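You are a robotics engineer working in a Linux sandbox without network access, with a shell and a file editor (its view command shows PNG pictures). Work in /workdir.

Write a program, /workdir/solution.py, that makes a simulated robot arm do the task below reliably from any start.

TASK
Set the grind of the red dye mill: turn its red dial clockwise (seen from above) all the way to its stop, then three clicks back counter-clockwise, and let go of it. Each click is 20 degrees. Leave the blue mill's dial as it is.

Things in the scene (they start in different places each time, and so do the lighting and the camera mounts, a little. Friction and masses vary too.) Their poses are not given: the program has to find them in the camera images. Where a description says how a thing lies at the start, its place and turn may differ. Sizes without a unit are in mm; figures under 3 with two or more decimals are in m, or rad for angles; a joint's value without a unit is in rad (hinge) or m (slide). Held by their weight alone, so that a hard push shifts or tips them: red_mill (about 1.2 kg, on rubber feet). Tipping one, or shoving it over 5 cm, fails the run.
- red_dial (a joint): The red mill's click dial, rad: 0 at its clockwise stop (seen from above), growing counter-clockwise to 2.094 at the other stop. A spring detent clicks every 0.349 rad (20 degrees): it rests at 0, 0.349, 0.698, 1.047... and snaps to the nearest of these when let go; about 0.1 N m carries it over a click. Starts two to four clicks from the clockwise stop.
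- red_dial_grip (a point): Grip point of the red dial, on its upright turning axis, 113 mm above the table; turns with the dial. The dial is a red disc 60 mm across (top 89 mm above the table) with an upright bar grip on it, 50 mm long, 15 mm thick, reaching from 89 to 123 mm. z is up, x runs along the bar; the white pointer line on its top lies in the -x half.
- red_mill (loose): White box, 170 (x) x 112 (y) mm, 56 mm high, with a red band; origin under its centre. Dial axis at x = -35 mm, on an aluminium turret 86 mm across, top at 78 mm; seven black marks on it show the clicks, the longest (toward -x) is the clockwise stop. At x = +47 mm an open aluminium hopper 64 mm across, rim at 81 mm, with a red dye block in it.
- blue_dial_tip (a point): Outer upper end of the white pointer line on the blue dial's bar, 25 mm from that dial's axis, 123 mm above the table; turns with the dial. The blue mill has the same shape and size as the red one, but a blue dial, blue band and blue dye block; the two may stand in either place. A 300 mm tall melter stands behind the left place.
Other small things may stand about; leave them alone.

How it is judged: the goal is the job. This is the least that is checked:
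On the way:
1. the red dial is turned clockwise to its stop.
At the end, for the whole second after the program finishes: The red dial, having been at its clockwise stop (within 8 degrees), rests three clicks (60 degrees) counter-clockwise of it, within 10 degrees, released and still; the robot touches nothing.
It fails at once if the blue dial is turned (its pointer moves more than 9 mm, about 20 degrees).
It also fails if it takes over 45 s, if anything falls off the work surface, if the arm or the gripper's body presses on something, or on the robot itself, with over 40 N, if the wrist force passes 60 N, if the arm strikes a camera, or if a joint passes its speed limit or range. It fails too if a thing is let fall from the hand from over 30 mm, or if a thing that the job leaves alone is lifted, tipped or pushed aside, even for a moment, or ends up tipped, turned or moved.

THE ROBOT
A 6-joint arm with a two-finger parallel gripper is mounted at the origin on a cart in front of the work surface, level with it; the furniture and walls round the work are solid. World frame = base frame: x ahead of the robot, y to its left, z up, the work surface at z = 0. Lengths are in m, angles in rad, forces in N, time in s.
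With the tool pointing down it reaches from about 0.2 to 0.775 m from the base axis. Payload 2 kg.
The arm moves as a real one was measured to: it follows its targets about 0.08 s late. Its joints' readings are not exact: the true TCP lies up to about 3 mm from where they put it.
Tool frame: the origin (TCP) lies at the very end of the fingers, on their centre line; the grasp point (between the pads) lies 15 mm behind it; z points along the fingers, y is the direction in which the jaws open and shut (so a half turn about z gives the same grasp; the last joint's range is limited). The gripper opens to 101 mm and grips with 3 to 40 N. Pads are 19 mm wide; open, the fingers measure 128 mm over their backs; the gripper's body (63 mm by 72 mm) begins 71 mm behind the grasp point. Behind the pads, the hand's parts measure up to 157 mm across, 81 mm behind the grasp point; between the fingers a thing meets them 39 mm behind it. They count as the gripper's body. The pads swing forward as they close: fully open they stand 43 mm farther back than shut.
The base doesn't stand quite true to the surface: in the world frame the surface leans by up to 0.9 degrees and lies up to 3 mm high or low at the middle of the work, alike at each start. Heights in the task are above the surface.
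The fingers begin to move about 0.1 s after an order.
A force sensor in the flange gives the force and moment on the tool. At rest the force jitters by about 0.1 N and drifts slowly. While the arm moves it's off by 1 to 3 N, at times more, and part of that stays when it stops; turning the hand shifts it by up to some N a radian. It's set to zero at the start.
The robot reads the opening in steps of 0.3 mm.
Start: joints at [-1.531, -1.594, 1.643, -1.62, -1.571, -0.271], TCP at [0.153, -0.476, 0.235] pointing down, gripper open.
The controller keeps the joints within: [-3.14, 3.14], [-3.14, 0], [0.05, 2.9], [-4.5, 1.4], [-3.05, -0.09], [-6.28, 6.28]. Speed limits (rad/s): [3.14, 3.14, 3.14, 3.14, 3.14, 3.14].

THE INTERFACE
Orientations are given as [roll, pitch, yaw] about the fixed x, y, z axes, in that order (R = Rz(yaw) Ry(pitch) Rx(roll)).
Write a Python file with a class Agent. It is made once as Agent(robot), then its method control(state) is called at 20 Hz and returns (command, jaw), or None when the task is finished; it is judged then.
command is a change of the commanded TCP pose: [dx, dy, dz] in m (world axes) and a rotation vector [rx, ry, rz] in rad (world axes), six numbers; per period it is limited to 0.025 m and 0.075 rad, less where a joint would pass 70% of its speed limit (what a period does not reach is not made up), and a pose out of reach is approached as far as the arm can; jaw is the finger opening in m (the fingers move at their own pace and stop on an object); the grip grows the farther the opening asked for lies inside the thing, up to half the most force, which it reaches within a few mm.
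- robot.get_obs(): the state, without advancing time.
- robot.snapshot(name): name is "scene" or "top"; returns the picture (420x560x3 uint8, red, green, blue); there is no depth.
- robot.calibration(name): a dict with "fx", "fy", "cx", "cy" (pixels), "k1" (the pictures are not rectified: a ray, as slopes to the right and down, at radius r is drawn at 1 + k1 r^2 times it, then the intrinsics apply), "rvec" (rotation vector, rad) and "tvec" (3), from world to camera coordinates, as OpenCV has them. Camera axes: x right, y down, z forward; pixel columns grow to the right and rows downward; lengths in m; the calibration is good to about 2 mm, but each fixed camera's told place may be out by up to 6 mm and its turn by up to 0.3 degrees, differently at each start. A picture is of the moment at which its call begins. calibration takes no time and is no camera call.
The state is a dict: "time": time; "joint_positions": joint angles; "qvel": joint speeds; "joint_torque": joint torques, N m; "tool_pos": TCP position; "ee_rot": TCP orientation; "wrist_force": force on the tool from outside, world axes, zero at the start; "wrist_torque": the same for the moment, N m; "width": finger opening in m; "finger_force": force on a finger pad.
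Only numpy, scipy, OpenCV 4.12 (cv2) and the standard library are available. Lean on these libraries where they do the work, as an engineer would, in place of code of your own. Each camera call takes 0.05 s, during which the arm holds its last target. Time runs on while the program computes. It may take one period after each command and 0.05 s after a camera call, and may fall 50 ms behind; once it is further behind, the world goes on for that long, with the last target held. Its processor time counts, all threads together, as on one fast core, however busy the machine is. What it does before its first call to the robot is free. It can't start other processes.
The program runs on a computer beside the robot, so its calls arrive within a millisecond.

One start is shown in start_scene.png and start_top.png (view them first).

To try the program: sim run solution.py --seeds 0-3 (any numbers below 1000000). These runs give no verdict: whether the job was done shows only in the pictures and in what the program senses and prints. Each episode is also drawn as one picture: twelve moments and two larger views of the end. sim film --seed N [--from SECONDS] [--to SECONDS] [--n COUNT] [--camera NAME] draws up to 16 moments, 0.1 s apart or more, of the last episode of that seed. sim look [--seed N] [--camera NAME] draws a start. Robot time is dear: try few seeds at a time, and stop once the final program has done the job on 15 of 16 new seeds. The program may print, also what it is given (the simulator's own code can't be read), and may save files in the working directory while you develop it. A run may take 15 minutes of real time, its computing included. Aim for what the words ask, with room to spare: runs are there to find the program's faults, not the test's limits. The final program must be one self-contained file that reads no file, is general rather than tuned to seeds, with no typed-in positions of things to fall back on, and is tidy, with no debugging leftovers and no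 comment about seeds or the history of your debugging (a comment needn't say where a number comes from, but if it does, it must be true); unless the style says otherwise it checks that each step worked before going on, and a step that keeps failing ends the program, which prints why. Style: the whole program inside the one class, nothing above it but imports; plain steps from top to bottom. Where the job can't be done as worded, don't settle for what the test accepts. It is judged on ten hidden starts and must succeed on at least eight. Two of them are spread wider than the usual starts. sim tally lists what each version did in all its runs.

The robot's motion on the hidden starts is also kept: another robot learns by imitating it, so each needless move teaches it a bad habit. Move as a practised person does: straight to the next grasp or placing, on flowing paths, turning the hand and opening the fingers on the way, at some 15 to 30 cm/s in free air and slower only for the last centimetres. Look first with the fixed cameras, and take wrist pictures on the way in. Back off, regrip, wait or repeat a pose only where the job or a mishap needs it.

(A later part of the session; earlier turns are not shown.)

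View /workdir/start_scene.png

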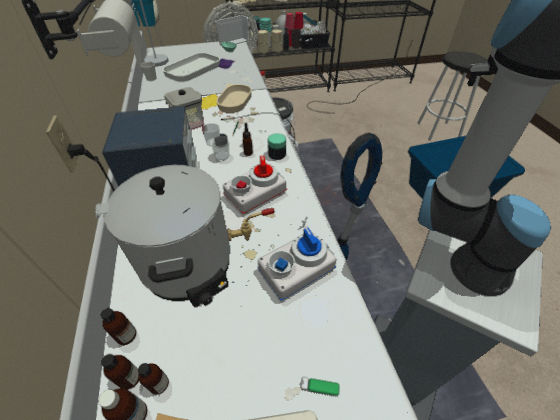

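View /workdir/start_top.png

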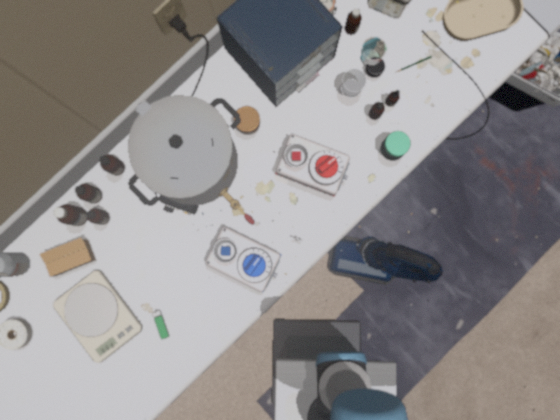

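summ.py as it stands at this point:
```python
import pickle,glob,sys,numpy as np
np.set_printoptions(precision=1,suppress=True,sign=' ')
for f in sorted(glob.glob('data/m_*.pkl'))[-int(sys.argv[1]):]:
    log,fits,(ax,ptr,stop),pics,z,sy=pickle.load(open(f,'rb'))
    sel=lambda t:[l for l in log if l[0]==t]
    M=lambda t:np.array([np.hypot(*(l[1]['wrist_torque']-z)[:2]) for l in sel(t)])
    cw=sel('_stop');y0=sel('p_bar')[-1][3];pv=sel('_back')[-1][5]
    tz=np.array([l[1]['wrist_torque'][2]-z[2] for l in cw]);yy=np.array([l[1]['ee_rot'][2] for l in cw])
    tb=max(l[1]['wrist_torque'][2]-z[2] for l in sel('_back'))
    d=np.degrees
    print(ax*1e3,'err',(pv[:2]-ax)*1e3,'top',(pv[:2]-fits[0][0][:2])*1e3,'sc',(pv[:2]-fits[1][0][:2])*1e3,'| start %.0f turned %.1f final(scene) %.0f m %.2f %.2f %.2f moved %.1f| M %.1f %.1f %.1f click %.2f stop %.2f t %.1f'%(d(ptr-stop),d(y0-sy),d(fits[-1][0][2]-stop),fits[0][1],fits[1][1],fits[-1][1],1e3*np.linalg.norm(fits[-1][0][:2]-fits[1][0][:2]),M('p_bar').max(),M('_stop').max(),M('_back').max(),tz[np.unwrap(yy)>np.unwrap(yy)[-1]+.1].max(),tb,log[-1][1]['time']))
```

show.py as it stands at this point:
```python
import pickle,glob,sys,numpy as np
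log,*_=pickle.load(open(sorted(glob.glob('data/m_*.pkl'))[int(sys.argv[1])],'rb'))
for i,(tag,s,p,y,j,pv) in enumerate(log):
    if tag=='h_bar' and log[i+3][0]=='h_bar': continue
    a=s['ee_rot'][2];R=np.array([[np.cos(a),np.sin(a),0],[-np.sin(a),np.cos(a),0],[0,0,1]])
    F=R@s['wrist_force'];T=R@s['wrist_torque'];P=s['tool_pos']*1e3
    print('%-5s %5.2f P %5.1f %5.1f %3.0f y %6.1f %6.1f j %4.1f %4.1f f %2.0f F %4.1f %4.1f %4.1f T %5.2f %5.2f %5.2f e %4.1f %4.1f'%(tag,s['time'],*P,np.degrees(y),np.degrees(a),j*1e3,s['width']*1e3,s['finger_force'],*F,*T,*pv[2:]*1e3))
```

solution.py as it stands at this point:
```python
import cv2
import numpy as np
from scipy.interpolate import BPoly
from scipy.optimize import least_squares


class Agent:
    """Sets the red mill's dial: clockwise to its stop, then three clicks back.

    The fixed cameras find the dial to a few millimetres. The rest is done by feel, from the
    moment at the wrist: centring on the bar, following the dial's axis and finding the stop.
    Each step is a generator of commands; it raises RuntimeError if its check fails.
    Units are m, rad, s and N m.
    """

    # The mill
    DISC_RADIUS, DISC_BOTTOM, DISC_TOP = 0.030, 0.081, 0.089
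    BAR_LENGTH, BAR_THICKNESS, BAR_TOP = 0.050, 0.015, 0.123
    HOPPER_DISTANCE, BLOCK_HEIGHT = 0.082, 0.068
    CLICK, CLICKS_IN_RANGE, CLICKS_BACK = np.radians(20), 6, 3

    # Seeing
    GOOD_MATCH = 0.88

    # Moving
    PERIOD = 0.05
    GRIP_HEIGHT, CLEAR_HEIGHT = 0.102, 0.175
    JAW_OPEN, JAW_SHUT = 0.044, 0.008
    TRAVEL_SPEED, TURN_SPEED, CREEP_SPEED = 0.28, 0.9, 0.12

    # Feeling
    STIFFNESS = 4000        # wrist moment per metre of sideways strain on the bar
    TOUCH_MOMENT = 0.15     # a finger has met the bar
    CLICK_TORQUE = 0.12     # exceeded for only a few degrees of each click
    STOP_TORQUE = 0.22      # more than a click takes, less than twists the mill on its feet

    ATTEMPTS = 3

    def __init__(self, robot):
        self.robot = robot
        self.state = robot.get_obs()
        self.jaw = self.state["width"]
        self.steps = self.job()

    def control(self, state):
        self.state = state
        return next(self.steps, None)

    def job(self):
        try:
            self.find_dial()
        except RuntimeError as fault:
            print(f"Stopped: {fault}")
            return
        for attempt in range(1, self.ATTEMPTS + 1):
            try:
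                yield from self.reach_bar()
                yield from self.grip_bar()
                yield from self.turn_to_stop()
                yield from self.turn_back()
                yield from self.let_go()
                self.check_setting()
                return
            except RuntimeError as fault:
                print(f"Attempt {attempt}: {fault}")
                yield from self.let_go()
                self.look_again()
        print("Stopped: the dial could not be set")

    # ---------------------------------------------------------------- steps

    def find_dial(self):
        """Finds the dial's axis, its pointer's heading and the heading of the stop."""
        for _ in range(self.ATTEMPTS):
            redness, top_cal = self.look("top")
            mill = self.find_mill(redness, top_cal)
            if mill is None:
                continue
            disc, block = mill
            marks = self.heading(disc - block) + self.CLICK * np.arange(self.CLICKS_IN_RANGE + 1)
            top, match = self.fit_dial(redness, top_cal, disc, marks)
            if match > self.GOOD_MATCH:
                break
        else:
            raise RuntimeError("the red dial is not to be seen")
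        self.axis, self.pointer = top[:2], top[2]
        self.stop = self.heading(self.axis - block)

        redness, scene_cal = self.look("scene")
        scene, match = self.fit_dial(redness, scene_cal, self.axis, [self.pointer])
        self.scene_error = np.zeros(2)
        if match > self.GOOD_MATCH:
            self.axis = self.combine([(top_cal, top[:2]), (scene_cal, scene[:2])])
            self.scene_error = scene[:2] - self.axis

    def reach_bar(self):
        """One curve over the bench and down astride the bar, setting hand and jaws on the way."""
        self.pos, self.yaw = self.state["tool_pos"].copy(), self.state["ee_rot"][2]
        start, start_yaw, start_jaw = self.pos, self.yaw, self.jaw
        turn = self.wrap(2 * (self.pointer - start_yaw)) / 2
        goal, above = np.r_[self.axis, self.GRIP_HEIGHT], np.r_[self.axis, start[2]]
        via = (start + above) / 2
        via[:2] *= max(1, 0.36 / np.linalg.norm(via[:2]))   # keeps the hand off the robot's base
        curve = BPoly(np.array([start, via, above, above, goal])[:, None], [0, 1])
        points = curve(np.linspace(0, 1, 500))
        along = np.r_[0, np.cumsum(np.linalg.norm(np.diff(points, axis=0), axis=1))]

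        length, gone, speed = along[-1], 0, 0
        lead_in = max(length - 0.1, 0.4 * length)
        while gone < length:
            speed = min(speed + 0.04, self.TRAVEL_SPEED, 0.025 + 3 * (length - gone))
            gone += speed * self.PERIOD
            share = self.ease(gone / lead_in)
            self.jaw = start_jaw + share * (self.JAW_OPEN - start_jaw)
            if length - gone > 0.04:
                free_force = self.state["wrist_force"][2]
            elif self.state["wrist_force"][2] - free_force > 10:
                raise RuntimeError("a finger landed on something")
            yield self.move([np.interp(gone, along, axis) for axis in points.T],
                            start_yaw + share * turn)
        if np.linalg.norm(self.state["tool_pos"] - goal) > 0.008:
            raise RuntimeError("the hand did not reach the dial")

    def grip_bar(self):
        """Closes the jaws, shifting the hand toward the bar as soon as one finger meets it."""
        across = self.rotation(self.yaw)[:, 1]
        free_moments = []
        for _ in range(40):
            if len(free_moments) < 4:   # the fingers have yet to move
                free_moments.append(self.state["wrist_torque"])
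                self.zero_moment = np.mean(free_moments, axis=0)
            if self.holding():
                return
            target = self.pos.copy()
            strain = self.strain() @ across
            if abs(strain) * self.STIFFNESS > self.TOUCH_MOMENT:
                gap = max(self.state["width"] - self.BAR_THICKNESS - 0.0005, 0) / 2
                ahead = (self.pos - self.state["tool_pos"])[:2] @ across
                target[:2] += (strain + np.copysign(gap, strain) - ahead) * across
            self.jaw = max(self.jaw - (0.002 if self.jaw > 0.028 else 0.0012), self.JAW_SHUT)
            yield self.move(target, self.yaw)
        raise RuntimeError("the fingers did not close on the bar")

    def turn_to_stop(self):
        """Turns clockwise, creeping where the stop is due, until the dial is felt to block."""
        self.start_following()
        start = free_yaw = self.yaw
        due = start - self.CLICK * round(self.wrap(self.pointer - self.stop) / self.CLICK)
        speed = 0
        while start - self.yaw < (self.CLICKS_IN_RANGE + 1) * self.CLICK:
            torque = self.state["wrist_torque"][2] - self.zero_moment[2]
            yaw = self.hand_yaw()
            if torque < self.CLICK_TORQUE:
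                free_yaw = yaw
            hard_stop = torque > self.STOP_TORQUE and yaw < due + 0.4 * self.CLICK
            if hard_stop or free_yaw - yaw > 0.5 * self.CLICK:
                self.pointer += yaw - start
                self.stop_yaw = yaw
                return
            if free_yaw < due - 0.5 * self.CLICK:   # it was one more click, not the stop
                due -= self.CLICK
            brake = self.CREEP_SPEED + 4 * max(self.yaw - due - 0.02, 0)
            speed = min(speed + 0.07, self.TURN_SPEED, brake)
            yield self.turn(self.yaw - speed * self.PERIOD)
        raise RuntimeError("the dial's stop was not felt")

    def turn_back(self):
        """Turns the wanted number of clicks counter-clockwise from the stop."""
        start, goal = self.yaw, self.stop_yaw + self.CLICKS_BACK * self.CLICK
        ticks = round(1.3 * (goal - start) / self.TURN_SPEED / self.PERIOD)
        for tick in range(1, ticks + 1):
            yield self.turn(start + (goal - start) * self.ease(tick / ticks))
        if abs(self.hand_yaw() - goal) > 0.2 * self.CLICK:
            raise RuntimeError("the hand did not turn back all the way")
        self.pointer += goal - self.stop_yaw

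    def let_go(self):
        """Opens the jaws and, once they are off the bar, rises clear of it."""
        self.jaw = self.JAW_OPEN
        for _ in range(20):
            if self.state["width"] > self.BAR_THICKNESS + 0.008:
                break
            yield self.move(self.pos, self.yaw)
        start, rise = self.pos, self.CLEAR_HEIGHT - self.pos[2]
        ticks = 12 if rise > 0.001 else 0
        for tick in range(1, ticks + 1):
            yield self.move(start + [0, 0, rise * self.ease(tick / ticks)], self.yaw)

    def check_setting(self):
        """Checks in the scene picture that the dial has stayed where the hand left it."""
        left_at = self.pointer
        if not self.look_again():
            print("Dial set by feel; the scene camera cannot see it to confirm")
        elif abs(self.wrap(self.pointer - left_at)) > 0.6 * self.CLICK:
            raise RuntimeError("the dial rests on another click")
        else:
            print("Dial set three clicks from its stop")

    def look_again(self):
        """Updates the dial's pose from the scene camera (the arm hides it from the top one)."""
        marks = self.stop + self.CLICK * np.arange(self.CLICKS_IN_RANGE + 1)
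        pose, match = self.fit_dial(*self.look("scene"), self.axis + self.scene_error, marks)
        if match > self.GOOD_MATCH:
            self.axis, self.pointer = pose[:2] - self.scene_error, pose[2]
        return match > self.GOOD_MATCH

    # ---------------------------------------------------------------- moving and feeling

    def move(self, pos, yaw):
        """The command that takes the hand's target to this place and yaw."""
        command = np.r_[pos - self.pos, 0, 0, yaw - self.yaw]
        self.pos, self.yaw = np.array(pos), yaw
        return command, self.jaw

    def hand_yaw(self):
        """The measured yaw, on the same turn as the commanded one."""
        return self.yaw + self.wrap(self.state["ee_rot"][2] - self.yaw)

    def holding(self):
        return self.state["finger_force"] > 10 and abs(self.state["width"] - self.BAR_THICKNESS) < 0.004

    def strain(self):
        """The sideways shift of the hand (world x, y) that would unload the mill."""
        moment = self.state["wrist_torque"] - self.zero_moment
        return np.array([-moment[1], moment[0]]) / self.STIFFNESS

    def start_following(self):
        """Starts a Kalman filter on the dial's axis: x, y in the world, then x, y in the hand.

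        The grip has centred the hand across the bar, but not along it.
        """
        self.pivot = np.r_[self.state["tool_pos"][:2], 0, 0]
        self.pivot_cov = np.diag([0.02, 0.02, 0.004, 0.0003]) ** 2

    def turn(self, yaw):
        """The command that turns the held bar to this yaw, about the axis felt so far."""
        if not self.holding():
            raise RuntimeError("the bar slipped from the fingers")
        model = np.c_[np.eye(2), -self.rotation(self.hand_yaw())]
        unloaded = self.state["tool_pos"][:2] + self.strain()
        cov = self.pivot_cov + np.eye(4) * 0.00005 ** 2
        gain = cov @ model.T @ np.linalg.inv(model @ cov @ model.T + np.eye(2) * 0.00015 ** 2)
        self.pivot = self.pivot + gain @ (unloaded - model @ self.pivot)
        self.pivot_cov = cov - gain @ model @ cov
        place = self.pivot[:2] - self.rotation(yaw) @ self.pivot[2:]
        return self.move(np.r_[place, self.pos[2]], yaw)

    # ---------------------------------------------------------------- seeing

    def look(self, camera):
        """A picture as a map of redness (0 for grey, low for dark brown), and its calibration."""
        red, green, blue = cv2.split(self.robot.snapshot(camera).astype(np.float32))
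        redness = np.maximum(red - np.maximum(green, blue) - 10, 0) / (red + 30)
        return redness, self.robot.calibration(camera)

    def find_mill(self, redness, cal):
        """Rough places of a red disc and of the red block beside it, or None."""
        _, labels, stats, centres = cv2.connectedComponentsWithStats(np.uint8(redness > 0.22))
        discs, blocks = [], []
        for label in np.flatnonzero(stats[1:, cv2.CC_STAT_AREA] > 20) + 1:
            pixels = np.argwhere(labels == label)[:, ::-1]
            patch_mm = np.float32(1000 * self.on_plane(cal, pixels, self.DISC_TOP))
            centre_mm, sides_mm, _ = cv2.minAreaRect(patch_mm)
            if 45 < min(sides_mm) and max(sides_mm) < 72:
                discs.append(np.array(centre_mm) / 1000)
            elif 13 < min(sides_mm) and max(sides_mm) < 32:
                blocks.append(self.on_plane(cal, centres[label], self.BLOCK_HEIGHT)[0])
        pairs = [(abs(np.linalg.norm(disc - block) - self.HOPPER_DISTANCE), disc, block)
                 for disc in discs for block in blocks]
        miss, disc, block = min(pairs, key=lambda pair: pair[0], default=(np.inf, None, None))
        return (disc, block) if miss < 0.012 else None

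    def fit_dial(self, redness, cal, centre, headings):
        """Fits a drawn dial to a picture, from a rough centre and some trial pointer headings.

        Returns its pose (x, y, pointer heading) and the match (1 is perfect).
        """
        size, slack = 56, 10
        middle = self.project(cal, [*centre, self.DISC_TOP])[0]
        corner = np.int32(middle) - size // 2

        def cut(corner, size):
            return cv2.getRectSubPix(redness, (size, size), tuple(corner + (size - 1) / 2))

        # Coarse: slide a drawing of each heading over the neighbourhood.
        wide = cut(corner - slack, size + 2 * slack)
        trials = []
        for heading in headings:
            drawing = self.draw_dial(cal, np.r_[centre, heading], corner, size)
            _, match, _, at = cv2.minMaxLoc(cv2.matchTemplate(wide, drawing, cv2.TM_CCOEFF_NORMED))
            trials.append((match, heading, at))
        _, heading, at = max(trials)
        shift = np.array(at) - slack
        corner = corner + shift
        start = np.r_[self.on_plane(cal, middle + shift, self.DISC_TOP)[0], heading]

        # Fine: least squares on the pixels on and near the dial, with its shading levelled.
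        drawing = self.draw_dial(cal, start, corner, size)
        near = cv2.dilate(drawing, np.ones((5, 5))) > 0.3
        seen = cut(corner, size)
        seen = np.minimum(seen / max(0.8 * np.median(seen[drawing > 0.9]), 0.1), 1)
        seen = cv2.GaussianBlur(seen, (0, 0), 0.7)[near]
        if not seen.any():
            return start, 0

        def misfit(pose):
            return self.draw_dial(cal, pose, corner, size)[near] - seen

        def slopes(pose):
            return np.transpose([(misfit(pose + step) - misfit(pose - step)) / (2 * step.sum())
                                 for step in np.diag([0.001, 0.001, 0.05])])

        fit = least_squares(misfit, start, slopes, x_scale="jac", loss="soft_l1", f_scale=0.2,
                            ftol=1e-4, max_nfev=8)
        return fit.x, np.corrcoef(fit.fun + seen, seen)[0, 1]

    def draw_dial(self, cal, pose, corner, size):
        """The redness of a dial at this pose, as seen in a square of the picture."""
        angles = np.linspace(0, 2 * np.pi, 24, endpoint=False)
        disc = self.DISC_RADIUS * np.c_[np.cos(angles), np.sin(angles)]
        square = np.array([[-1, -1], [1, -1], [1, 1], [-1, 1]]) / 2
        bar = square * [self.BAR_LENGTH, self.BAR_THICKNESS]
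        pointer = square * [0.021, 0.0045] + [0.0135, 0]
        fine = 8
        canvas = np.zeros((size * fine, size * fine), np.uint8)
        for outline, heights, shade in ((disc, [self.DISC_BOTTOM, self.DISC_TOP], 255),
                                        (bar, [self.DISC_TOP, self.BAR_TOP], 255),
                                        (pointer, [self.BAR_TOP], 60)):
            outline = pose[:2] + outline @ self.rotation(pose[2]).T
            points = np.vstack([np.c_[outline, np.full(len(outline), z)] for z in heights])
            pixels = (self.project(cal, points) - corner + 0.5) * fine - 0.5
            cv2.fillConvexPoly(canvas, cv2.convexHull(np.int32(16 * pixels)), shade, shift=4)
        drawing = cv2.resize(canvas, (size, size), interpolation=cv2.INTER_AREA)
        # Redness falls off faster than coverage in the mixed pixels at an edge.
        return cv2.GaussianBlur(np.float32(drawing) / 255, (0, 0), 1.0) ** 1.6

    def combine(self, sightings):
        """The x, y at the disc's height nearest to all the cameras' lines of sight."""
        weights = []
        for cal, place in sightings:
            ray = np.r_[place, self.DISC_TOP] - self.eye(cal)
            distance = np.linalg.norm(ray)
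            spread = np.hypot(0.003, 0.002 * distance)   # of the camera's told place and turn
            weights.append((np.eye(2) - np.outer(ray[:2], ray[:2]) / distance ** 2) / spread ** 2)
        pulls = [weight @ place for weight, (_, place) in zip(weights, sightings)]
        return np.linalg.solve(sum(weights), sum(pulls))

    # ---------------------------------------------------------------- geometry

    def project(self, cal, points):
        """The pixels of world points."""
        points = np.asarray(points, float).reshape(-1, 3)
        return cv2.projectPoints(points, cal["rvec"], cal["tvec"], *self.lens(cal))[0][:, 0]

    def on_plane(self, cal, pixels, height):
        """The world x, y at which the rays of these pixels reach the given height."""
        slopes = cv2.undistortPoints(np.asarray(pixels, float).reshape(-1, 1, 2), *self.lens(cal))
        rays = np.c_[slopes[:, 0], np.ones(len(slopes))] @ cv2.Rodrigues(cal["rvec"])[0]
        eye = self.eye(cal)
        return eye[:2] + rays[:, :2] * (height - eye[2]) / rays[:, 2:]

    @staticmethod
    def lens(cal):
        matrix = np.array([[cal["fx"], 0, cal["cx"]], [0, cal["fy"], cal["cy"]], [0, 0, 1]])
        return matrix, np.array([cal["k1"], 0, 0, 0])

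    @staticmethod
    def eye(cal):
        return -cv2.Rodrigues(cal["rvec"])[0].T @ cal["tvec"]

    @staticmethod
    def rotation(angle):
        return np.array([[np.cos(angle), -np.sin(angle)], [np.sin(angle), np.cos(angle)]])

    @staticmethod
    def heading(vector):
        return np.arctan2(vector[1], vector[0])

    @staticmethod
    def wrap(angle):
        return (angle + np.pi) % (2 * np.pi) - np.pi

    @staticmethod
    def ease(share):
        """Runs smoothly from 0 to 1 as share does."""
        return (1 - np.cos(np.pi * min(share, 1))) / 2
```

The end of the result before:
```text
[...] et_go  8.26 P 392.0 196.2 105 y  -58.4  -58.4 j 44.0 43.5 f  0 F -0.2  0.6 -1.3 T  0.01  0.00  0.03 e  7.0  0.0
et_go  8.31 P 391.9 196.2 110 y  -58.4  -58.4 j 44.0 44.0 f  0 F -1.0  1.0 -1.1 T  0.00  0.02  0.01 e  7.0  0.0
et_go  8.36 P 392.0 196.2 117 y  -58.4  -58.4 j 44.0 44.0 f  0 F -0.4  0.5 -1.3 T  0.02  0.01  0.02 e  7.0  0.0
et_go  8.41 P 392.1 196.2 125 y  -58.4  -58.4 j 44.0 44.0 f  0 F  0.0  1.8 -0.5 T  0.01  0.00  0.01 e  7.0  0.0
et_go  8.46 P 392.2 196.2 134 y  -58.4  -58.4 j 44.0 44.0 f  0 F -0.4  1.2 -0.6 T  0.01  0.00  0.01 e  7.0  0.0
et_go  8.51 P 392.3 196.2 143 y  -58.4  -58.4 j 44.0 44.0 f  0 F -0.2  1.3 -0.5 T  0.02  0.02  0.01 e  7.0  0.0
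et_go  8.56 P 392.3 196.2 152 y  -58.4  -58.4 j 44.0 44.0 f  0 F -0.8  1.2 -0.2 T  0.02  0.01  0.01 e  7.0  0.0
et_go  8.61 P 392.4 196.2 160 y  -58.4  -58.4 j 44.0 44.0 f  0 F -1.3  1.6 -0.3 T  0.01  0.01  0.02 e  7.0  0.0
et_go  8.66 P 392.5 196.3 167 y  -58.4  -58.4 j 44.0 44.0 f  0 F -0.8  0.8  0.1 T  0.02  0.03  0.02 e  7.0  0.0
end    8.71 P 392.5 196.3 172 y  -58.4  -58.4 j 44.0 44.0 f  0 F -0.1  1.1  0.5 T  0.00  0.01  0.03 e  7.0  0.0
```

```bash
cd /workdir; python3 - <<'E'
s=open('solution.py').read()
s=s.replace("STOP_TORQUE = 0.22      # more than a click takes, less than twists the mill on its feet","STOP_TORQUE = 0.24      # about the peak of a stiff click; the mill twists on its feet at 0.3")
s=s.replace("""        while gone < length:
""","""        free_force = self.state["wrist_force"][2]
        while gone < length:
""")
s=s.replace("""            print("Dial set three clicks from its stop")""","""            print(f"Dial set; seen {np.degrees(self.wrap(self.pointer - self.stop)):.0f} degrees from its stop")""")
open('solution.py','w').write(s)
E
mk(){ cat solution.py wrap.txt > $1; cat >> $1; }
mk f1.py <<'E'
    def find_dial(s):
        super().find_dial(); d=s.rotation(s.pointer)@[0.005,0.009]; s.axis=s.axis+d; s.scene_error=s.scene_error-d; s.stop+=0.3
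E
mk f2.py <<'E'
    def find_dial(s):
        super().find_dial(); d=s.rotation(s.pointer)@[-0.005,-0.009]; s.axis=s.axis+d; s.scene_error=s.scene_error-d; s.stop-=0.3
E
mk f3.py <<'E'
    n=0
    def turn_back(s):
        s.n+=1
        if s.n==1:
            s.CLICKS_BACK=2; yield from super().turn_back(); s.pointer+=s.CLICK; s.CLICKS_BACK=3
        else: yield from super().turn_back()
E
sim run f1.py --seeds 4; sim run f2.py --seeds 5; sim run f3.py --seeds 7; python3 summ.py 3; python3 show.py -3 | grep -E '^(p_bar|_stop)' | tail -n +8;  python3 show.py -2 | grep -E '^(p_bar|_stop)' | tail -n +8
```

```text
seed 4: ran (12.5 s)
  peaks (forces smoothed over 0.04 s; joint_speed as a share of its limit): {'wrist_N': 6.79, 'joint_speed': 0.34}
  printed:
    Dial set; seen 42 degrees from its stop
seed 4 drawn, picture: /workdir/pics/film_18_4.png
1 run
seed 5: ran (10.95 s)
  peaks (forces smoothed over 0.04 s; joint_speed as a share of its limit): {'wrist_N': 6.08, 'joint_speed': 0.35}
  printed:
    Dial set; seen 63 degrees from its stop
seed 5 drawn, picture: /workdir/pics/film_19_5.png
1 run
seed 7: ran (17.15 s)
  peaks (forces smoothed over 0.04 s; joint_speed as a share of its limit): {'wrist_N': 6.77, 'joint_speed': 0.35}
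  printed:
    Attempt 1: the dial rests on another click
    Dial set; seen 59 degrees from its stop
seed 7 drawn, picture: /workdir/pics/film_20_7.png
1 run
[ 662.2   16.8] err [-6.9 -5.4] top [ 6.1 -3. ] sc [-1.4  1. ] | start 45 turned 62.8 final(scene) 42 m 0.99 0.96 0.99 moved 0.9| M 1.1 0.5 0.5 click 0.21 stop 0.42 t 11.2
[ 320.5  325.1] err [ 3.4  7.4] top [-0.4 -1.4] sc [-4.  -0.6] | start 100 turned 93.1 final(scene) 63 m 0.99 0.99 0.99 moved 0.5| M 1.2 0.6 0.4 click 0.36 stop 0.23 t 9.6
[ 380.7  370.9] err [ 1.9 -2.5] top [-1.4 -0.7] sc [ 4.6 -4.4] | start 63 turned 42.9 final(scene) 59 m 0.99 0.97 0.99 moved 0.7| M 1.2 0.6 0.5 click 0.17 stop 0.37 t 15.8
p_bar  3.90 P 662.2  16.8 102 y  -42.7  -42.7 j 28.0 34.1 f  0 F  1.4  1.0  0.3 T  0.03 -0.05  0.01 e  0.0  0.0
p_bar  3.95 P 662.2  16.6 102 y  -42.7  -42.7 j 26.8 32.1 f  1 F  0.9 -1.9  2.7 T -0.77  0.11 -0.03 e  0.0  0.0
p_bar  4.00 P 661.6  15.7 102 y  -42.7  -42.7 j 25.6 30.4 f  1 F  0.8 -0.2  2.7 T -0.52  0.28 -0.03 e  0.0  0.0
p_bar  4.05 P 658.9  13.1 102 y  -42.7  -42.7 j 24.4 28.1 f  0 F  1.5 -0.4 -0.7 T -0.13 -0.06 -0.01 e  0.0  0.0
p_bar  4.10 P 656.8  10.9 102 y  -42.7  -42.7 j 23.2 26.7 f  0 F  1.6  0.3 -0.5 T -0.01 -0.05  0.01 e  0.0  0.0
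p_bar  4.15 P 655.5   9.4 102 y  -42.7  -42.7 j 22.0 25.6 f  0 F  1.7 -0.5  0.1 T -0.09 -0.05 -0.00 e  0.0  0.0
p_bar  4.20 P 654.8   8.7 102 y  -42.7  -42.7 j 20.8 24.4 f  0 F  1.8  0.4 -0.0 T -0.04 -0.06  0.01 e  0.0  0.0
p_bar  4.25 P 654.6   8.5 102 y  -42.7  -42.7 j 19.6 23.3 f  0 F  1.9  0.8  0.1 T  0.01 -0.06  0.00 e  0.0  0.0
p_bar  4.30 P 654.6   8.5 102 y  -42.7  -42.7 j 18.4 22.2 f  0 F  1.8  0.7 -0.1 T  0.02 -0.07  0.02 e  0.0  0.0
p_bar  4.35 P 654.6   8.5 102 y  -42.7  -42.7 j 17.2 20.7 f  0 F  1.8  1.1  0.3 T  0.18 -0.04  0.02 e  0.0  0.0
p_bar  4.40 P 654.8   8.7 102 y  -42.7  -42.7 j 16.0 19.6 f  1 F  1.5  3.4  0.7 T  0.87  0.00 -0.02 e  0.0  0.0
p_bar  4.45 P 655.1   9.2 102 y  -42.7  -42.7 j 14.8 18.5 f  2 F  1.3  3.9  0.8 T  1.15  0.02 -0.02 e  0.0  0.0
p_bar  4.50 P 655.9   9.9 102 y  -42.7  -42.7 j 13.6 17.3 f  0 F  1.7  1.2 -0.1 T  0.11 -0.05  0.02 e  0.0  0.0
p_bar  4.55 P 656.3  10.3 102 y  -42.7  -42.7 j 12.4 16.2 f  0 F  1.6  1.1 -0.0 T  0.12 -0.04  0.01 e  0.0  0.0
p_bar  4.60 P 656.5  10.4 102 y  -42.7  -42.7 j 11.2 15.3 f  6 F  0.7  0.2  2.6 T -0.14  0.15 -0.06 e  0.0  0.0
_stop  4.65 P 656.5  10.4 102 y  -42.9  -42.7 j 11.2 14.8 f 16 F  0.5  0.1  3.7 T -0.20  0.27 -0.10 e  0.0  0.0
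_stop  4.70 P 656.5  10.4 102 y  -43.3  -42.7 j 11.2 14.5 f 17 F  0.9 -0.1  3.8 T -0.21  0.28 -0.09 e  0.0 -0.0
_stop  4.75 P 656.5  10.4 102 y  -43.9  -42.9 j 11.2 14.5 f 17 F  0.7  0.1  4.0 T -0.21  0.25 -0.07 e  0.0 -0.0
_stop  4.80 P 656.5  10.4 102 y  -44.7  -43.2 j 11.2 14.5 f 17 F  1.1 -0.5  4.0 T -0.23  0.21 -0.03 e -0.0  0.0
_stop  4.85 P 656.5  10.4 102 y  -45.7  -43.7 j 11.2 14.5 f 17 F  0.8  0.0  4.3 T -0.24  0.19  0.02 e -0.0 -0.0
_stop  4.90 P 656.5  10.4 102 y  -46.9  -44.4 j 11.2 14.5 f 17 F  1.5  0.3  3.2 T -0.26  0.05  0.09 e -0.3 -0.0
_stop  4.95 P 656.6  10.3 102 y  -48.3  -45.3 j 11.2 14.5 f 17 F  0.9 -0.4  3.4 T -0.34 -0.06  0.16 e -0.8 -0.0
_stop  5.00 P 656.6  10.2 102 y  -49.9  -46.4 j 11.2 14.5 f 17 F  0.9 -0.1  3.5 T -0.40  0.00  0.22 e -1.4 -0.0
_stop  5.05 P 656.5  10.2 102 y  -51.7  -47.7 j 11.2 14.5 f 17 F  0.6 -0.1  3.3 T -0.44  0.04  0.16 e -2.0 -0.0
_stop  5.10 P 656.5  10.1 102 y  -53.7  -49.2 j 11.2 14.5 f 17 F  0.2  0.3  3.2 T -0.36  0.08  0.12 e -2.1 -0.0
_stop  5.15 P 656.5  10.1 102 y  -55.9  -50.9 j 11.2 14.5 f 17 F -0.5  0.6  3.4 T -0.25  0.14  0.10 e -2.0 -0.0
_stop  5.20 P 656.4  10.0 102 y  -58.4  -52.8 j 11.2 14.5 f 17 F  0.5  0.1  3.4 T -0.22  0.15  0.06 e -2.0 -0.1
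_stop  5.25 P 656.4  10.0 102 y  -60.9  -54.9 j 11.2 14.5 f 17 F  0.3  0.4  3.4 T -0.20  0.20  0.04 e -1.9 -0.0
_stop  5.30 P 656.3  10.0 102 y  -63.5  -57.2 j 11.2 14.5 f 17 F -0.5  0.4  3.7 T -0.21  0.22  0.01 e -1.8 -0.0
_stop  5.35 P 656.2   9.9 102 y  -66.1  -59.7 j 11.2 14.5 f 17 F -0.3 -0.8  3.1 T -0.24  0.23  0.01 e -1.8 -0.0
_stop  5.40 P 656.2   9.9 102 y  -68.7  -62.2 j 11.2 14.5 f 17 F -0.8 -0.1  3.6 T -0.26  0.24 -0.04 e -1.7 -0.0
_stop  5.45 P 656.1   9.8 102 y  -71.2  -64.8 j 11.2 14.5 f 17 F -0.0 -0.3  2.5 T -0.22  0.06  0.11 e -1.7 -0.0
_stop  5.50 P 656.1   9.8 102 y  -73.7  -67.4 j 11.2 14.5 f 17 F -0.1 -0.1  3.5 T -0.27  0.05  0.18 e -1.7 -0.1
_stop  5.55 P 656.0   9.8 102 y  -75.6  -69.9 j 11.2 14.5 f 17 F -0.9 -0.4  3.4 T -0.28  0.12  0.10 e -1.7 -0.1
_stop  5.60 P 656.0   9.8 102 y  -77.1  -72.4 j 11.2 14.5 f 17 F -1.3 -0.0  3.6 T -0.31  0.14  0.08 e -1.7 -0.1
_stop  5.65 P 655.9   9.7 102 y  -78.4  -74.5 j 11.2 14.5 f 17 F -1.0 -0.3  3.5 T -0.33  0.11  0.03 e -1.7 -0.1
_stop  5.70 P 655.8   9.7 102 y  -79.3  -76.2 j 11.2 14.5 f 17 F -0.7 -0.2  4.4 T -0.35  0.15  0.01 e -1.7 -0.1
_stop  5.75 P 655.8   9.7 102 y  -80.1  -77.6 j 11.2 14.5 f 17 F -1.2 -0.5  3.8 T -0.36  0.16  0.01 e -1.7 -0.0
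_stop  5.80 P 655.8   9.7 102 y  -80.8  -78.7 j 11.2 14.5 f 17 F -1.1 -0.6  3.9 T -0.36  0.15 -0.01 e -1.7 -0.0
_stop  5.85 P 655.8   9.7 102 y  -81.3  -79.7 j 11.2 14.5 f 17 F -1.0 -1.0  3.8 T -0.36  0.14 -0.03 e -1.7 -0.0
_stop  5.90 P 655.7   9.7 102 y  -81.7  -80.4 j 11.2 14.5 f 17 F -1.0 -1.1  4.1 T -0.36  0.12 -0.03 e -1.6 -0.0
_stop  5.95 P 655.7   9.7 102 y  -82.0  -81.0 j 11.2 14.5 f 17 F -1.0 -1.3  3.6 T -0.37  0.13 -0.02 e -1.6 -0.0
_stop  6.00 P 655.7   9.7 102 y  -82.4  -81.4 j 11.2 14.5 f 17 F -1.0 -0.8  3.5 T -0.37  0.13 -0.05 e -1.6 -0.0
_stop  6.05 P 655.7   9.7 102 y  -82.7  -81.8 j 11.2 14.5 f 17 F -1.4 -0.3  3.3 T -0.33  0.11 -0.07 e -1.6 -0.0
_stop  6.10 P 655.7   9.7 102 y  -83.0  -82.2 j 11.2 14.5 f 17 F -1.4 -0.7  3.4 T -0.35  0.09 -0.01 e -1.6 -0.0
_stop  6.15 P 655.7   9.7 102 y  -83.4  -82.5 j 11.2 14.5 f 17 F -1.1 -0.6  3.1 T -0.37  0.09 -0.03 e -1.6 -0.0
_stop  6.20 P 655.7   9.7 102 y  -83.7  -82.9 j 11.2 14.5 f 17 F -1.3 -0.5  3.8 T -0.36  0.08 -0.04 e -1.6 -0.0
_stop  6.25 P 655.6   9.7 102 y  -84.1  -83.2 j 11.2 14.5 f 17 F -1.0 -0.9  4.1 T -0.37  0.10 -0.07 e -1.6 -0.0
_stop  6.30 P 655.6   9.7 102 y  -84.4  -83.6 j 11.2 14.5 f 17 F -0.9 -1.1  4.1 T -0.38  0.10 -0.06 e -1.6 -0.0
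_stop  6.35 P 655.6   9.7 102 y  -84.8  -83.9 j 11.2 14.5 f 17 F -0.4 -1.4  4.0 T -0.38  0.06 -0.03 e -1.6 -0.0
_stop  6.40 P 655.6   9.7 102 y  -85.1  -84.2 j 11.2 14.5 f 17 F -0.4 -0.9  4.2 T -0.35  0.03 -0.00 e -1.6 -0.0
_stop  6.45 P 655.6   9.7 102 y  -85.4  -84.6 j 11.2 14.5 f 17 F -0.9 -0.8  3.6 T -0.32  0.05  0.04 e -1.6 -0.0
_stop  6.50 P 655.6   9.7 102 y  -85.8  -84.9 j 11.2 14.5 f 17 F -1.2 -0.9  3.6 T -0.33  0.00  0.07 e -1.7 -0.0
_stop  6.55 P 655.6   9.7 102 y  -86.1  -85.3 j 11.2 14.5 f 17 F -0.8 -0.7  3.7 T -0.33 -0.02  0.13 e -1.7 -0.0
_stop  6.60 P 655.6   9.7 102 y  -86.5  -85.6 j 11.2 14.5 f 17 F -1.2 -0.7  4.0 T -0.34 -0.05  0.19 e -1.7 -0.1
_stop  6.65 P 655.6   9.7 102 y  -86.8  -86.0 j 11.2 14.5 f 17 F -0.7 -0.8  3.9 T -0.33 -0.04  0.17 e -1.7 -0.1
_stop  6.70 P 655.6   9.7 102 y  -87.2  -86.3 j 11.2 14.5 f 17 F -0.6 -0.5  3.5 T -0.34 -0.04  0.20 e -1.7 -0.1
_stop  6.75 P 655.6   9.6 102 y  -87.5  -86.6 j 11.2 14.5 f 17 F -1.1 -0.6  3.7 T -0.33  0.03  0.15 e -1.7 -0.1
_stop  6.80 P 655.6   9.6 102 y  -87.9  -87.0 j 11.2 14.5 f 17 F -1.5 -0.8  3.8 T -0.36  0.01  0.16 e -1.7 -0.1
_stop  6.85 P 655.6   9.6 102 y  -88.2  -87.3 j 11.2 14.5 f 17 F -1.5 -0.7  3.7 T -0.35  0.06  0.14 e -1.7 -0.1
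_stop  6.90 P 655.5   9.7 102 y  -88.5  -87.7 j 11.2 14.5 f 17 F -1.3 -0.3  3.7 T -0.36  0.05  0.13 e -1.7 -0.1
_stop  6.95 P 655.5   9.6 102 y  -88.9  -88.0 j 11.2 14.5 f 17 F -1.3 -0.5  4.1 T -0.35  0.02  0.12 e -1.7 -0.1
_stop  7.00 P 655.5   9.7 102 y  -89.2  -88.4 j 11.2 14.5 f 17 F -0.9 -0.8  3.6 T -0.35  0.03  0.11 e -1.7 -0.1
_stop  7.05 P 655.5   9.7 102 y  -89.6  -88.7 j 11.2 14.5 f 17 F -1.4 -1.1  3.9 T -0.37  0.03  0.14 e -1.7 -0.1
_stop  7.10 P 655.5   9.7 102 y  -89.9  -89.0 j 11.2 14.5 f 17 F -1.0 -1.2  3.9 T -0.38  0.04  0.11 e -1.7 -0.1
_stop  7.15 P 655.5   9.7 102 y  -90.3  -89.4 j 11.2 14.5 f 17 F -1.0 -0.8  3.9 T -0.36  0.02  0.12 e -1.7 -0.1
_stop  7.20 P 655.5   9.7 102 y  -90.6  -89.7 j 11.2 14.5 f 17 F -1.2 -0.7  3.7 T -0.36  0.04  0.06 e -1.7 -0.1
_stop  7.25 P 655.5   9.7 102 y  -91.0  -90.1 j 11.2 14.5 f 17 F -1.5 -0.8  3.7 T -0.36  0.04  0.10 e -1.7 -0.1
_stop  7.30 P 655.5   9.7 102 y  -91.3  -90.4 j 11.2 14.5 f 17 F -1.5 -0.2  4.0 T -0.35  0.05  0.05 e -1.7 -0.1
_stop  7.35 P 655.5   9.7 102 y  -91.6  -90.8 j 11.2 14.5 f 17 F -1.6 -0.8  3.7 T -0.38  0.03  0.08 e -1.7 -0.1
_stop  7.40 P 655.5   9.7 102 y  -92.0  -91.1 j 11.2 14.5 f 17 F -1.7 -0.9  3.8 T -0.37  0.06  0.04 e -1.7 -0.1
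_stop  7.45 P 655.4   9.7 102 y  -92.3  -91.5 j 11.2 14.5 f 17 F -1.4 -1.4  3.5 T -0.38  0.03  0.07 e -1.7 -0.1
_stop  7.50 P 655.4   9.7 102 y  -92.7  -91.8 j 11.2 14.5 f 17 F -1.6 -1.5  3.5 T -0.39  0.04  0.05 e -1.6 -0.1
_stop  7.55 P 655.4   9.7 102 y  -93.0  -92.1 j 11.2 14.5 f 17 F -1.6 -1.2  3.7 T -0.38  0.04  0.06 e -1.6 -0.0
_stop  7.60 P 655.4   9.7 102 y  -93.4  -92.5 j 11.2 14.5 f 17 F -1.7 -1.2  3.5 T -0.35  0.05  0.03 e -1.6 -0.0
_stop  7.65 P 655.4   9.7 102 y  -93.9  -92.8 j 11.2 14.5 f 17 F -1.8 -1.3  3.4 T -0.37  0.02  0.04 e -1.6 -0.0
_stop  7.70 P 655.4   9.7 102 y  -94.6  -93.2 j 11.2 14.5 f 17 F -1.6 -1.1  3.4 T -0.37  0.04  0.03 e -1.6 -0.0
_stop  7.75 P 655.4   9.7 102 y  -95.6  -93.7 j 11.2 14.5 f 17 F -1.7 -0.9  3.3 T -0.36  0.01  0.04 e -1.6 -0.1
_stop  7.80 P 655.4   9.7 102 y  -96.7  -94.3 j 11.2 14.5 f 17 F -1.7 -0.6  3.3 T -0.34  0.02  0.02 e -1.6 -0.1
_stop  7.85 P 655.3   9.7 102 y  -98.0  -95.2 j 11.2 14.5 f 17 F -1.8 -0.9  3.8 T -0.36  0.02  0.02 e -1.6 -0.1
_stop  7.90 P 655.3   9.7 102 y  -99.1  -96.2 j 11.2 14.5 f 17 F -2.3 -0.9  3.7 T -0.38  0.01  0.02 e -1.6 -0.0
_stop  7.95 P 655.3   9.7 102 y  -99.9  -97.4 j 11.2 14.5 f 17 F -2.8 -1.7  3.6 T -0.38  0.03  0.02 e -1.6 -0.0
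_stop  8.00 P 655.2   9.7 102 y -100.6  -98.5 j 11.2 14.5 f 17 F -2.6 -1.7  3.6 T -0.36  0.01 -0.03 e -1.6 -0.0
_stop  8.05 P 655.2   9.7 102 y -101.1  -99.4 j 11.2 14.5 f 17 F -1.7 -1.2  3.6 T -0.38  0.00 -0.02 e -1.6 -0.0
_stop  8.10 P 655.2   9.7 102 y -101.6 -100.2 j 11.2 14.5 f 17 F -1.3 -1.7  3.3 T -0.36  0.00 -0.04 e -1.6 -0.0
_stop  8.15 P 655.2   9.7 102 y -101.9 -100.8 j 11.2 14.5 f 17 F -1.4 -1.5  3.7 T -0.35  0.01 -0.04 e -1.6 -0.0
_stop  8.20 P 655.2   9.7 102 y -102.3 -101.3 j 11.2 14.5 f 17 F -1.9 -1.2  3.4 T -0.34  0.01 -0.03 e -1.6 -0.0
_stop  8.25 P 655.2   9.7 102 y -102.6 -101.7 j 11.2 14.5 f 17 F -2.2 -1.4  4.0 T -0.38  0.01 -0.05 e -1.6 -0.0
_stop  8.30 P 655.2   9.7 102 y -102.9 -102.1 j 11.2 14.5 f 17 F -2.4 -1.8  4.1 T -0.39  0.02 -0.05 e -1.6 -0.0
_stop  8.35 P 655.1   9.8 102 y -103.3 -102.4 j 11.2 14.5 f 17 F -2.1 -2.0  3.7 T -0.40  0.01 -0.04 e -1.6 -0.0
_stop  8.40 P 655.1   9.8 102 y -103.6 -102.8 j 11.2 14.5 f 17 F -2.1 -1.9  3.6 T -0.38 -0.00 -0.05 e -1.6 -0.0
_stop  8.45 P 655.1   9.8 102 y -104.0 -103.1 j 11.2 14.5 f 17 F -2.0 -2.1  3.5 T -0.38  0.01 -0.06 e -1.6 -0.0
_stop  8.50 P 655.1   9.8 102 y -104.3 -103.5 j 11.2 14.5 f 17 F -1.9 -2.3  3.5 T -0.36  0.00 -0.06 e -1.6 -0.0
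_stop  8.55 P 655.1   9.8 102 y -104.7 -103.8 j 11.2 14.5 f 17 F -1.8 -1.7  3.3 T -0.37  0.00 -0.04 e -1.6 -0.0
_stop  8.60 P 655.1   9.8 102 y -105.0 -104.1 j 11.2 14.5 f 17 F -1.3 -1.7  3.3 T -0.38 -0.02 -0.02 e -1.6 -0.0
_stop  8.65 P 655.1   9.8 102 y -105.3 -104.5 j 11.2 14.5 f 17 F -1.4 -1.3  3.5 T -0.33 -0.05  0.04 e -1.6 -0.0
_stop  8.70 P 655.1   9.8 102 y -105.7 -104.8 j 11.2 14.5 f 17 F -1.6 -1.4  3.4 T -0.29 -0.07  0.16 e -1.6 -0.0
_stop  8.75 P 655.1   9.8 102 y -106.0 -105.2 j 11.2 14.5 f 17 F -1.7 -1.7  3.2 T -0.34 -0.08  0.25 e -1.6 -0.0
p_bar  4.30 P 320.5 325.1 102 y   -5.9   -5.9 j 28.0 34.1 f  0 F -1.2 -2.6  0.7 T -0.14  0.08  0.09 e  0.0  0.0
p_bar  4.35 P 320.5 325.1 102 y   -5.9   -5.9 j 26.8 32.1 f  0 F -1.0 -2.5  0.5 T -0.14  0.08  0.09 e  0.0  0.0
p_bar  4.40 P 320.6 325.5 102 y   -5.9   -5.9 j 25.6 30.1 f  2 F -1.2  1.0  2.7 T  1.01  0.31  0.09 e  0.0  0.0
p_bar  4.45 P 320.7 326.4 102 y   -5.9   -5.9 j 24.4 28.1 f  1 F -1.0 -2.3  2.5 T  0.04  0.13  0.08 e  0.0  0.0
p_bar  4.50 P 321.1 329.7 102 y   -5.9   -5.9 j 23.2 26.7 f  0 F -1.2 -1.2 -0.1 T  0.00  0.07  0.08 e  0.0  0.0
p_bar  4.55 P 321.3 332.0 102 y   -5.9   -5.9 j 22.0 25.6 f  0 F -1.2 -2.5  0.1 T -0.06  0.05  0.10 e  0.0  0.0
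p_bar  4.60 P 321.3 332.6 102 y   -5.9   -5.9 j 20.8 24.4 f  0 F -1.0 -3.0  0.2 T -0.15  0.06  0.12 e  0.0  0.0
p_bar  4.65 P 321.3 332.7 102 y   -5.9   -5.9 j 19.6 23.3 f  0 F -0.8 -3.0  0.0 T -0.18  0.06  0.10 e  0.0  0.0
p_bar  4.70 P 321.3 332.8 102 y   -5.9   -5.9 j 18.4 22.2 f  0 F -1.0 -3.3  0.5 T -0.17  0.06  0.09 e  0.0  0.0
p_bar  4.75 P 321.3 332.8 102 y   -5.9   -5.9 j 17.2 20.7 f  0 F -0.9 -3.2  0.2 T -0.19  0.06  0.09 e  0.0  0.0
p_bar  4.80 P 321.3 332.8 102 y   -5.9   -5.9 j 16.0 19.6 f  0 F -0.8 -3.1 -0.0 T -0.20  0.03  0.10 e  0.0  0.0
p_bar  4.85 P 321.3 332.8 102 y   -5.9   -5.9 j 14.8 18.5 f  0 F -0.8 -3.1  0.1 T -0.17  0.05  0.10 e  0.0  0.0
p_bar  4.90 P 321.3 332.8 102 y   -5.9   -5.9 j 13.6 17.3 f  0 F -0.7 -3.0  0.3 T -0.19  0.05  0.10 e  0.0  0.0
p_bar  4.95 P 321.3 332.8 102 y   -5.9   -5.9 j 12.4 15.9 f  0 F -0.8 -2.8  0.3 T -0.18  0.05  0.09 e  0.0  0.0
p_bar  5.00 P 321.3 332.8 102 y   -5.9   -5.9 j 11.2 15.3 f  6 F -1.5 -3.6  2.1 T -0.42  0.23  0.04 e  0.0  0.0
_stop  5.05 P 321.4 332.7 102 y   -6.1   -5.9 j 11.2 14.8 f 15 F -2.1 -3.9  3.5 T -0.59  0.39 -0.03 e  0.0  0.0
_stop  5.10 P 321.4 332.7 102 y   -6.5   -5.9 j 11.2 14.5 f 17 F -1.6 -3.1  3.4 T -0.48  0.33 -0.02 e -0.0  0.0
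_stop  5.15 P 321.4 332.7 102 y   -7.1   -6.1 j 11.2 14.5 f 17 F -1.4 -2.8  3.7 T -0.39  0.24  0.00 e -0.0  0.0
_stop  5.20 P 321.4 332.7 102 y   -7.9   -6.4 j 11.2 14.5 f 17 F -1.7 -2.9  3.4 T -0.33  0.24  0.05 e  0.0 -0.0
_stop  5.25 P 321.4 332.7 102 y   -8.9   -6.9 j 11.2 14.5 f 17 F -1.5 -2.8  3.6 T -0.34  0.24  0.10 e  0.0 -0.0
_stop  5.30 P 321.4 332.7 102 y  -10.1   -7.6 j 11.2 14.5 f 17 F -0.3 -3.1  2.0 T -0.36 -0.01  0.14 e  0.0 -0.0
_stop  5.35 P 321.5 332.7 102 y  -11.5   -8.5 j 11.2 14.5 f 17 F -0.4 -2.4  2.1 T -0.32 -0.08  0.22 e  0.1 -0.0
_stop  5.40 P 321.5 332.7 102 y  -13.1   -9.6 j 11.2 14.5 f 17 F -1.0 -2.2  1.9 T -0.21  0.08  0.25 e  0.5 -0.0
_stop  5.45 P 321.5 332.7 102 y  -14.9  -10.9 j 11.2 14.5 f 17 F -1.0 -2.2  1.5 T -0.16  0.12  0.23 e  0.9 -0.0
_stop  5.50 P 321.5 332.8 102 y  -16.9  -12.4 j 11.2 14.5 f 17 F -1.3 -2.0  2.6 T -0.12  0.19  0.18 e  1.4 -0.0
_stop  5.55 P 321.5 332.9 102 y  -19.1  -14.1 j 11.2 14.5 f 17 F -0.8 -1.8  2.0 T -0.09  0.24  0.17 e  1.9 -0.0
_stop  5.60 P 321.6 333.0 102 y  -21.5  -16.0 j 11.2 14.5 f 17 F -0.8 -2.0  2.5 T -0.15  0.30  0.13 e  2.2 -0.0
_stop  5.65 P 321.6 333.1 102 y  -24.1  -18.1 j 11.2 14.5 f 17 F -2.3 -2.5  2.4 T -0.23  0.33  0.11 e  2.3 -0.0
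_stop  5.70 P 321.6 333.2 102 y  -26.7  -20.4 j 11.2 14.5 f 17 F -0.7 -2.6  3.1 T -0.31  0.25  0.06 e  2.4  0.0
_stop  5.75 P 321.7 333.3 102 y  -29.3  -22.9 j 11.2 14.5 f 17 F -1.3 -1.7  3.4 T -0.34  0.25  0.05 e  2.5  0.0
_stop  5.80 P 321.7 333.5 102 y  -31.8  -25.4 j 11.2 14.5 f 17 F -1.1 -3.3  3.7 T -0.43  0.23  0.05 e  2.5  0.0
_stop  5.85 P 321.8 333.6 102 y  -34.4  -28.0 j 11.2 14.5 f 17 F  0.2 -2.8  4.6 T -0.46  0.08  0.13 e  2.5  0.0
_stop  5.90 P 321.8 333.7 102 y  -37.0  -30.5 j 11.2 14.5 f 17 F -0.7 -2.7  3.6 T -0.43  0.06  0.21 e  2.5 -0.0
_stop  5.95 P 321.9 333.8 102 y  -39.6  -33.1 j 11.2 14.5 f 17 F -0.9 -2.6  3.7 T -0.40  0.09  0.14 e  2.5 -0.0
_stop  6.00 P 322.0 333.8 102 y  -42.2  -35.7 j 11.2 14.5 f 17 F -0.4 -2.4  3.4 T -0.38  0.12  0.12 e  2.5 -0.0
_stop  6.05 P 322.0 333.9 102 y  -44.7  -38.3 j 11.2 14.5 f 17 F  0.6 -2.0  3.1 T -0.41  0.05  0.03 e  2.6 -0.0
_stop  6.10 P 322.1 334.0 102 y  -47.3  -40.9 j 11.2 14.5 f 17 F -1.2 -2.5  3.4 T -0.45  0.13  0.05 e  2.6 -0.0
_stop  6.15 P 322.2 334.1 102 y  -49.9  -43.4 j 11.2 14.5 f 17 F -0.7 -2.1  3.4 T -0.44  0.09  0.00 e  2.6 -0.0
_stop  6.20 P 322.3 334.2 102 y  -52.5  -46.0 j 11.2 14.5 f 17 F -0.4 -2.7  3.3 T -0.44  0.08 -0.04 e  2.6  0.0
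_stop  6.25 P 322.4 334.3 102 y  -55.1  -48.6 j 11.2 14.5 f 17 F  0.2 -2.1  3.0 T -0.52 -0.17  0.21 e  2.6 -0.0
_stop  6.30 P 322.5 334.3 102 y  -57.6  -51.2 j 11.2 14.5 f 17 F -0.3 -2.5  3.0 T -0.43 -0.11  0.15 e  2.6 -0.0
_stop  6.35 P 322.6 334.4 102 y  -60.2  -53.7 j 11.2 14.5 f 17 F  0.7 -1.7  2.8 T -0.41 -0.08  0.10 e  2.6 -0.0
_stop  6.40 P 322.7 334.5 102 y  -62.8  -56.3 j 11.2 14.5 f 17 F -0.4 -1.6  2.7 T -0.39  0.01  0.08 e  2.6 -0.0
_stop  6.45 P 322.8 334.6 102 y  -65.4  -58.9 j 11.2 14.5 f 17 F  0.2 -1.4  2.7 T -0.35 -0.02  0.02 e  2.6 -0.0
_stop  6.50 P 322.9 334.6 102 y  -67.9  -61.5 j 11.2 14.5 f 17 F  0.8 -0.6  3.0 T -0.37 -0.05 -0.03 e  2.6 -0.0
_stop  6.55 P 323.0 334.7 102 y  -70.5  -64.1 j 11.2 14.5 f 17 F  0.3 -1.9  3.1 T -0.42 -0.05 -0.01 e  2.6 -0.0
_stop  6.60 P 323.1 334.7 102 y  -73.1  -66.6 j 11.2 14.5 f 17 F -0.1 -1.0  2.7 T -0.41 -0.08 -0.07 e  2.6 -0.0
_stop  6.65 P 323.2 334.8 102 y  -75.7  -69.2 j 11.2 14.5 f 17 F  0.8 -0.1  3.9 T -0.37 -0.21  0.16 e  2.6 -0.0
_stop  6.70 P 323.3 334.8 102 y  -78.3  -71.8 j 11.2 14.5 f 17 F -0.0 -0.8  4.2 T -0.32 -0.21  0.11 e  2.6 -0.0
_stop  6.75 P 323.4 334.8 102 y  -80.8  -74.4 j 11.2 14.5 f 17 F  1.5 -0.6  3.4 T -0.26 -0.20  0.06 e  2.6 -0.0
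_stop  6.80 P 323.6 334.9 102 y  -83.4  -77.0 j 11.2 14.5 f 17 F  1.0 -1.1  2.9 T -0.27 -0.22  0.03 e  2.6 -0.0
_stop  6.85 P 323.7 334.9 102 y  -86.0  -79.5 j 11.2 14.5 f 17 F  0.1  0.2  2.1 T -0.29 -0.20  0.00 e  2.6 -0.1
_stop  6.90 P 323.8 334.9 102 y  -88.6  -82.1 j 11.2 14.5 f 17 F  0.3 -0.6  2.2 T -0.28 -0.21 -0.02 e  2.6 -0.0
_stop  6.95 P 323.9 334.9 102 y  -91.1  -84.7 j 11.2 14.5 f 17 F -0.3  0.3  2.4 T -0.25 -0.16 -0.03 e  2.7 -0.0
_stop  7.00 P 324.1 334.9 102 y  -93.7  -87.3 j 11.2 14.5 f 17 F  0.3  0.1  2.9 T -0.29 -0.21 -0.05 e  2.7 -0.0
_stop  7.05 P 324.2 335.0 102 y  -96.3  -89.8 j 11.2 14.5 f 19 F  1.2 -0.9  4.2 T -0.56 -0.39  0.46 e  2.6 -0.0
_stop  7.10 P 324.1 335.0 102 y  -98.3  -92.4 j 11.2 14.5 f 18 F  0.4 -1.5  4.0 T -0.63 -0.09  0.34 e  2.6  0.0
_stop  7.15 P 324.3 335.0 102 y  -99.9  -94.9 j 11.2 14.5 f 17 F  0.4 -0.8  3.0 T -0.24 -0.18  0.25 e  2.6  0.0
_stop  7.20 P 324.4 335.0 102 y -101.2  -97.1 j 11.2 14.5 f 19 F -0.1 -1.9  4.3 T -0.64 -0.17  0.40 e  2.6  0.1
```

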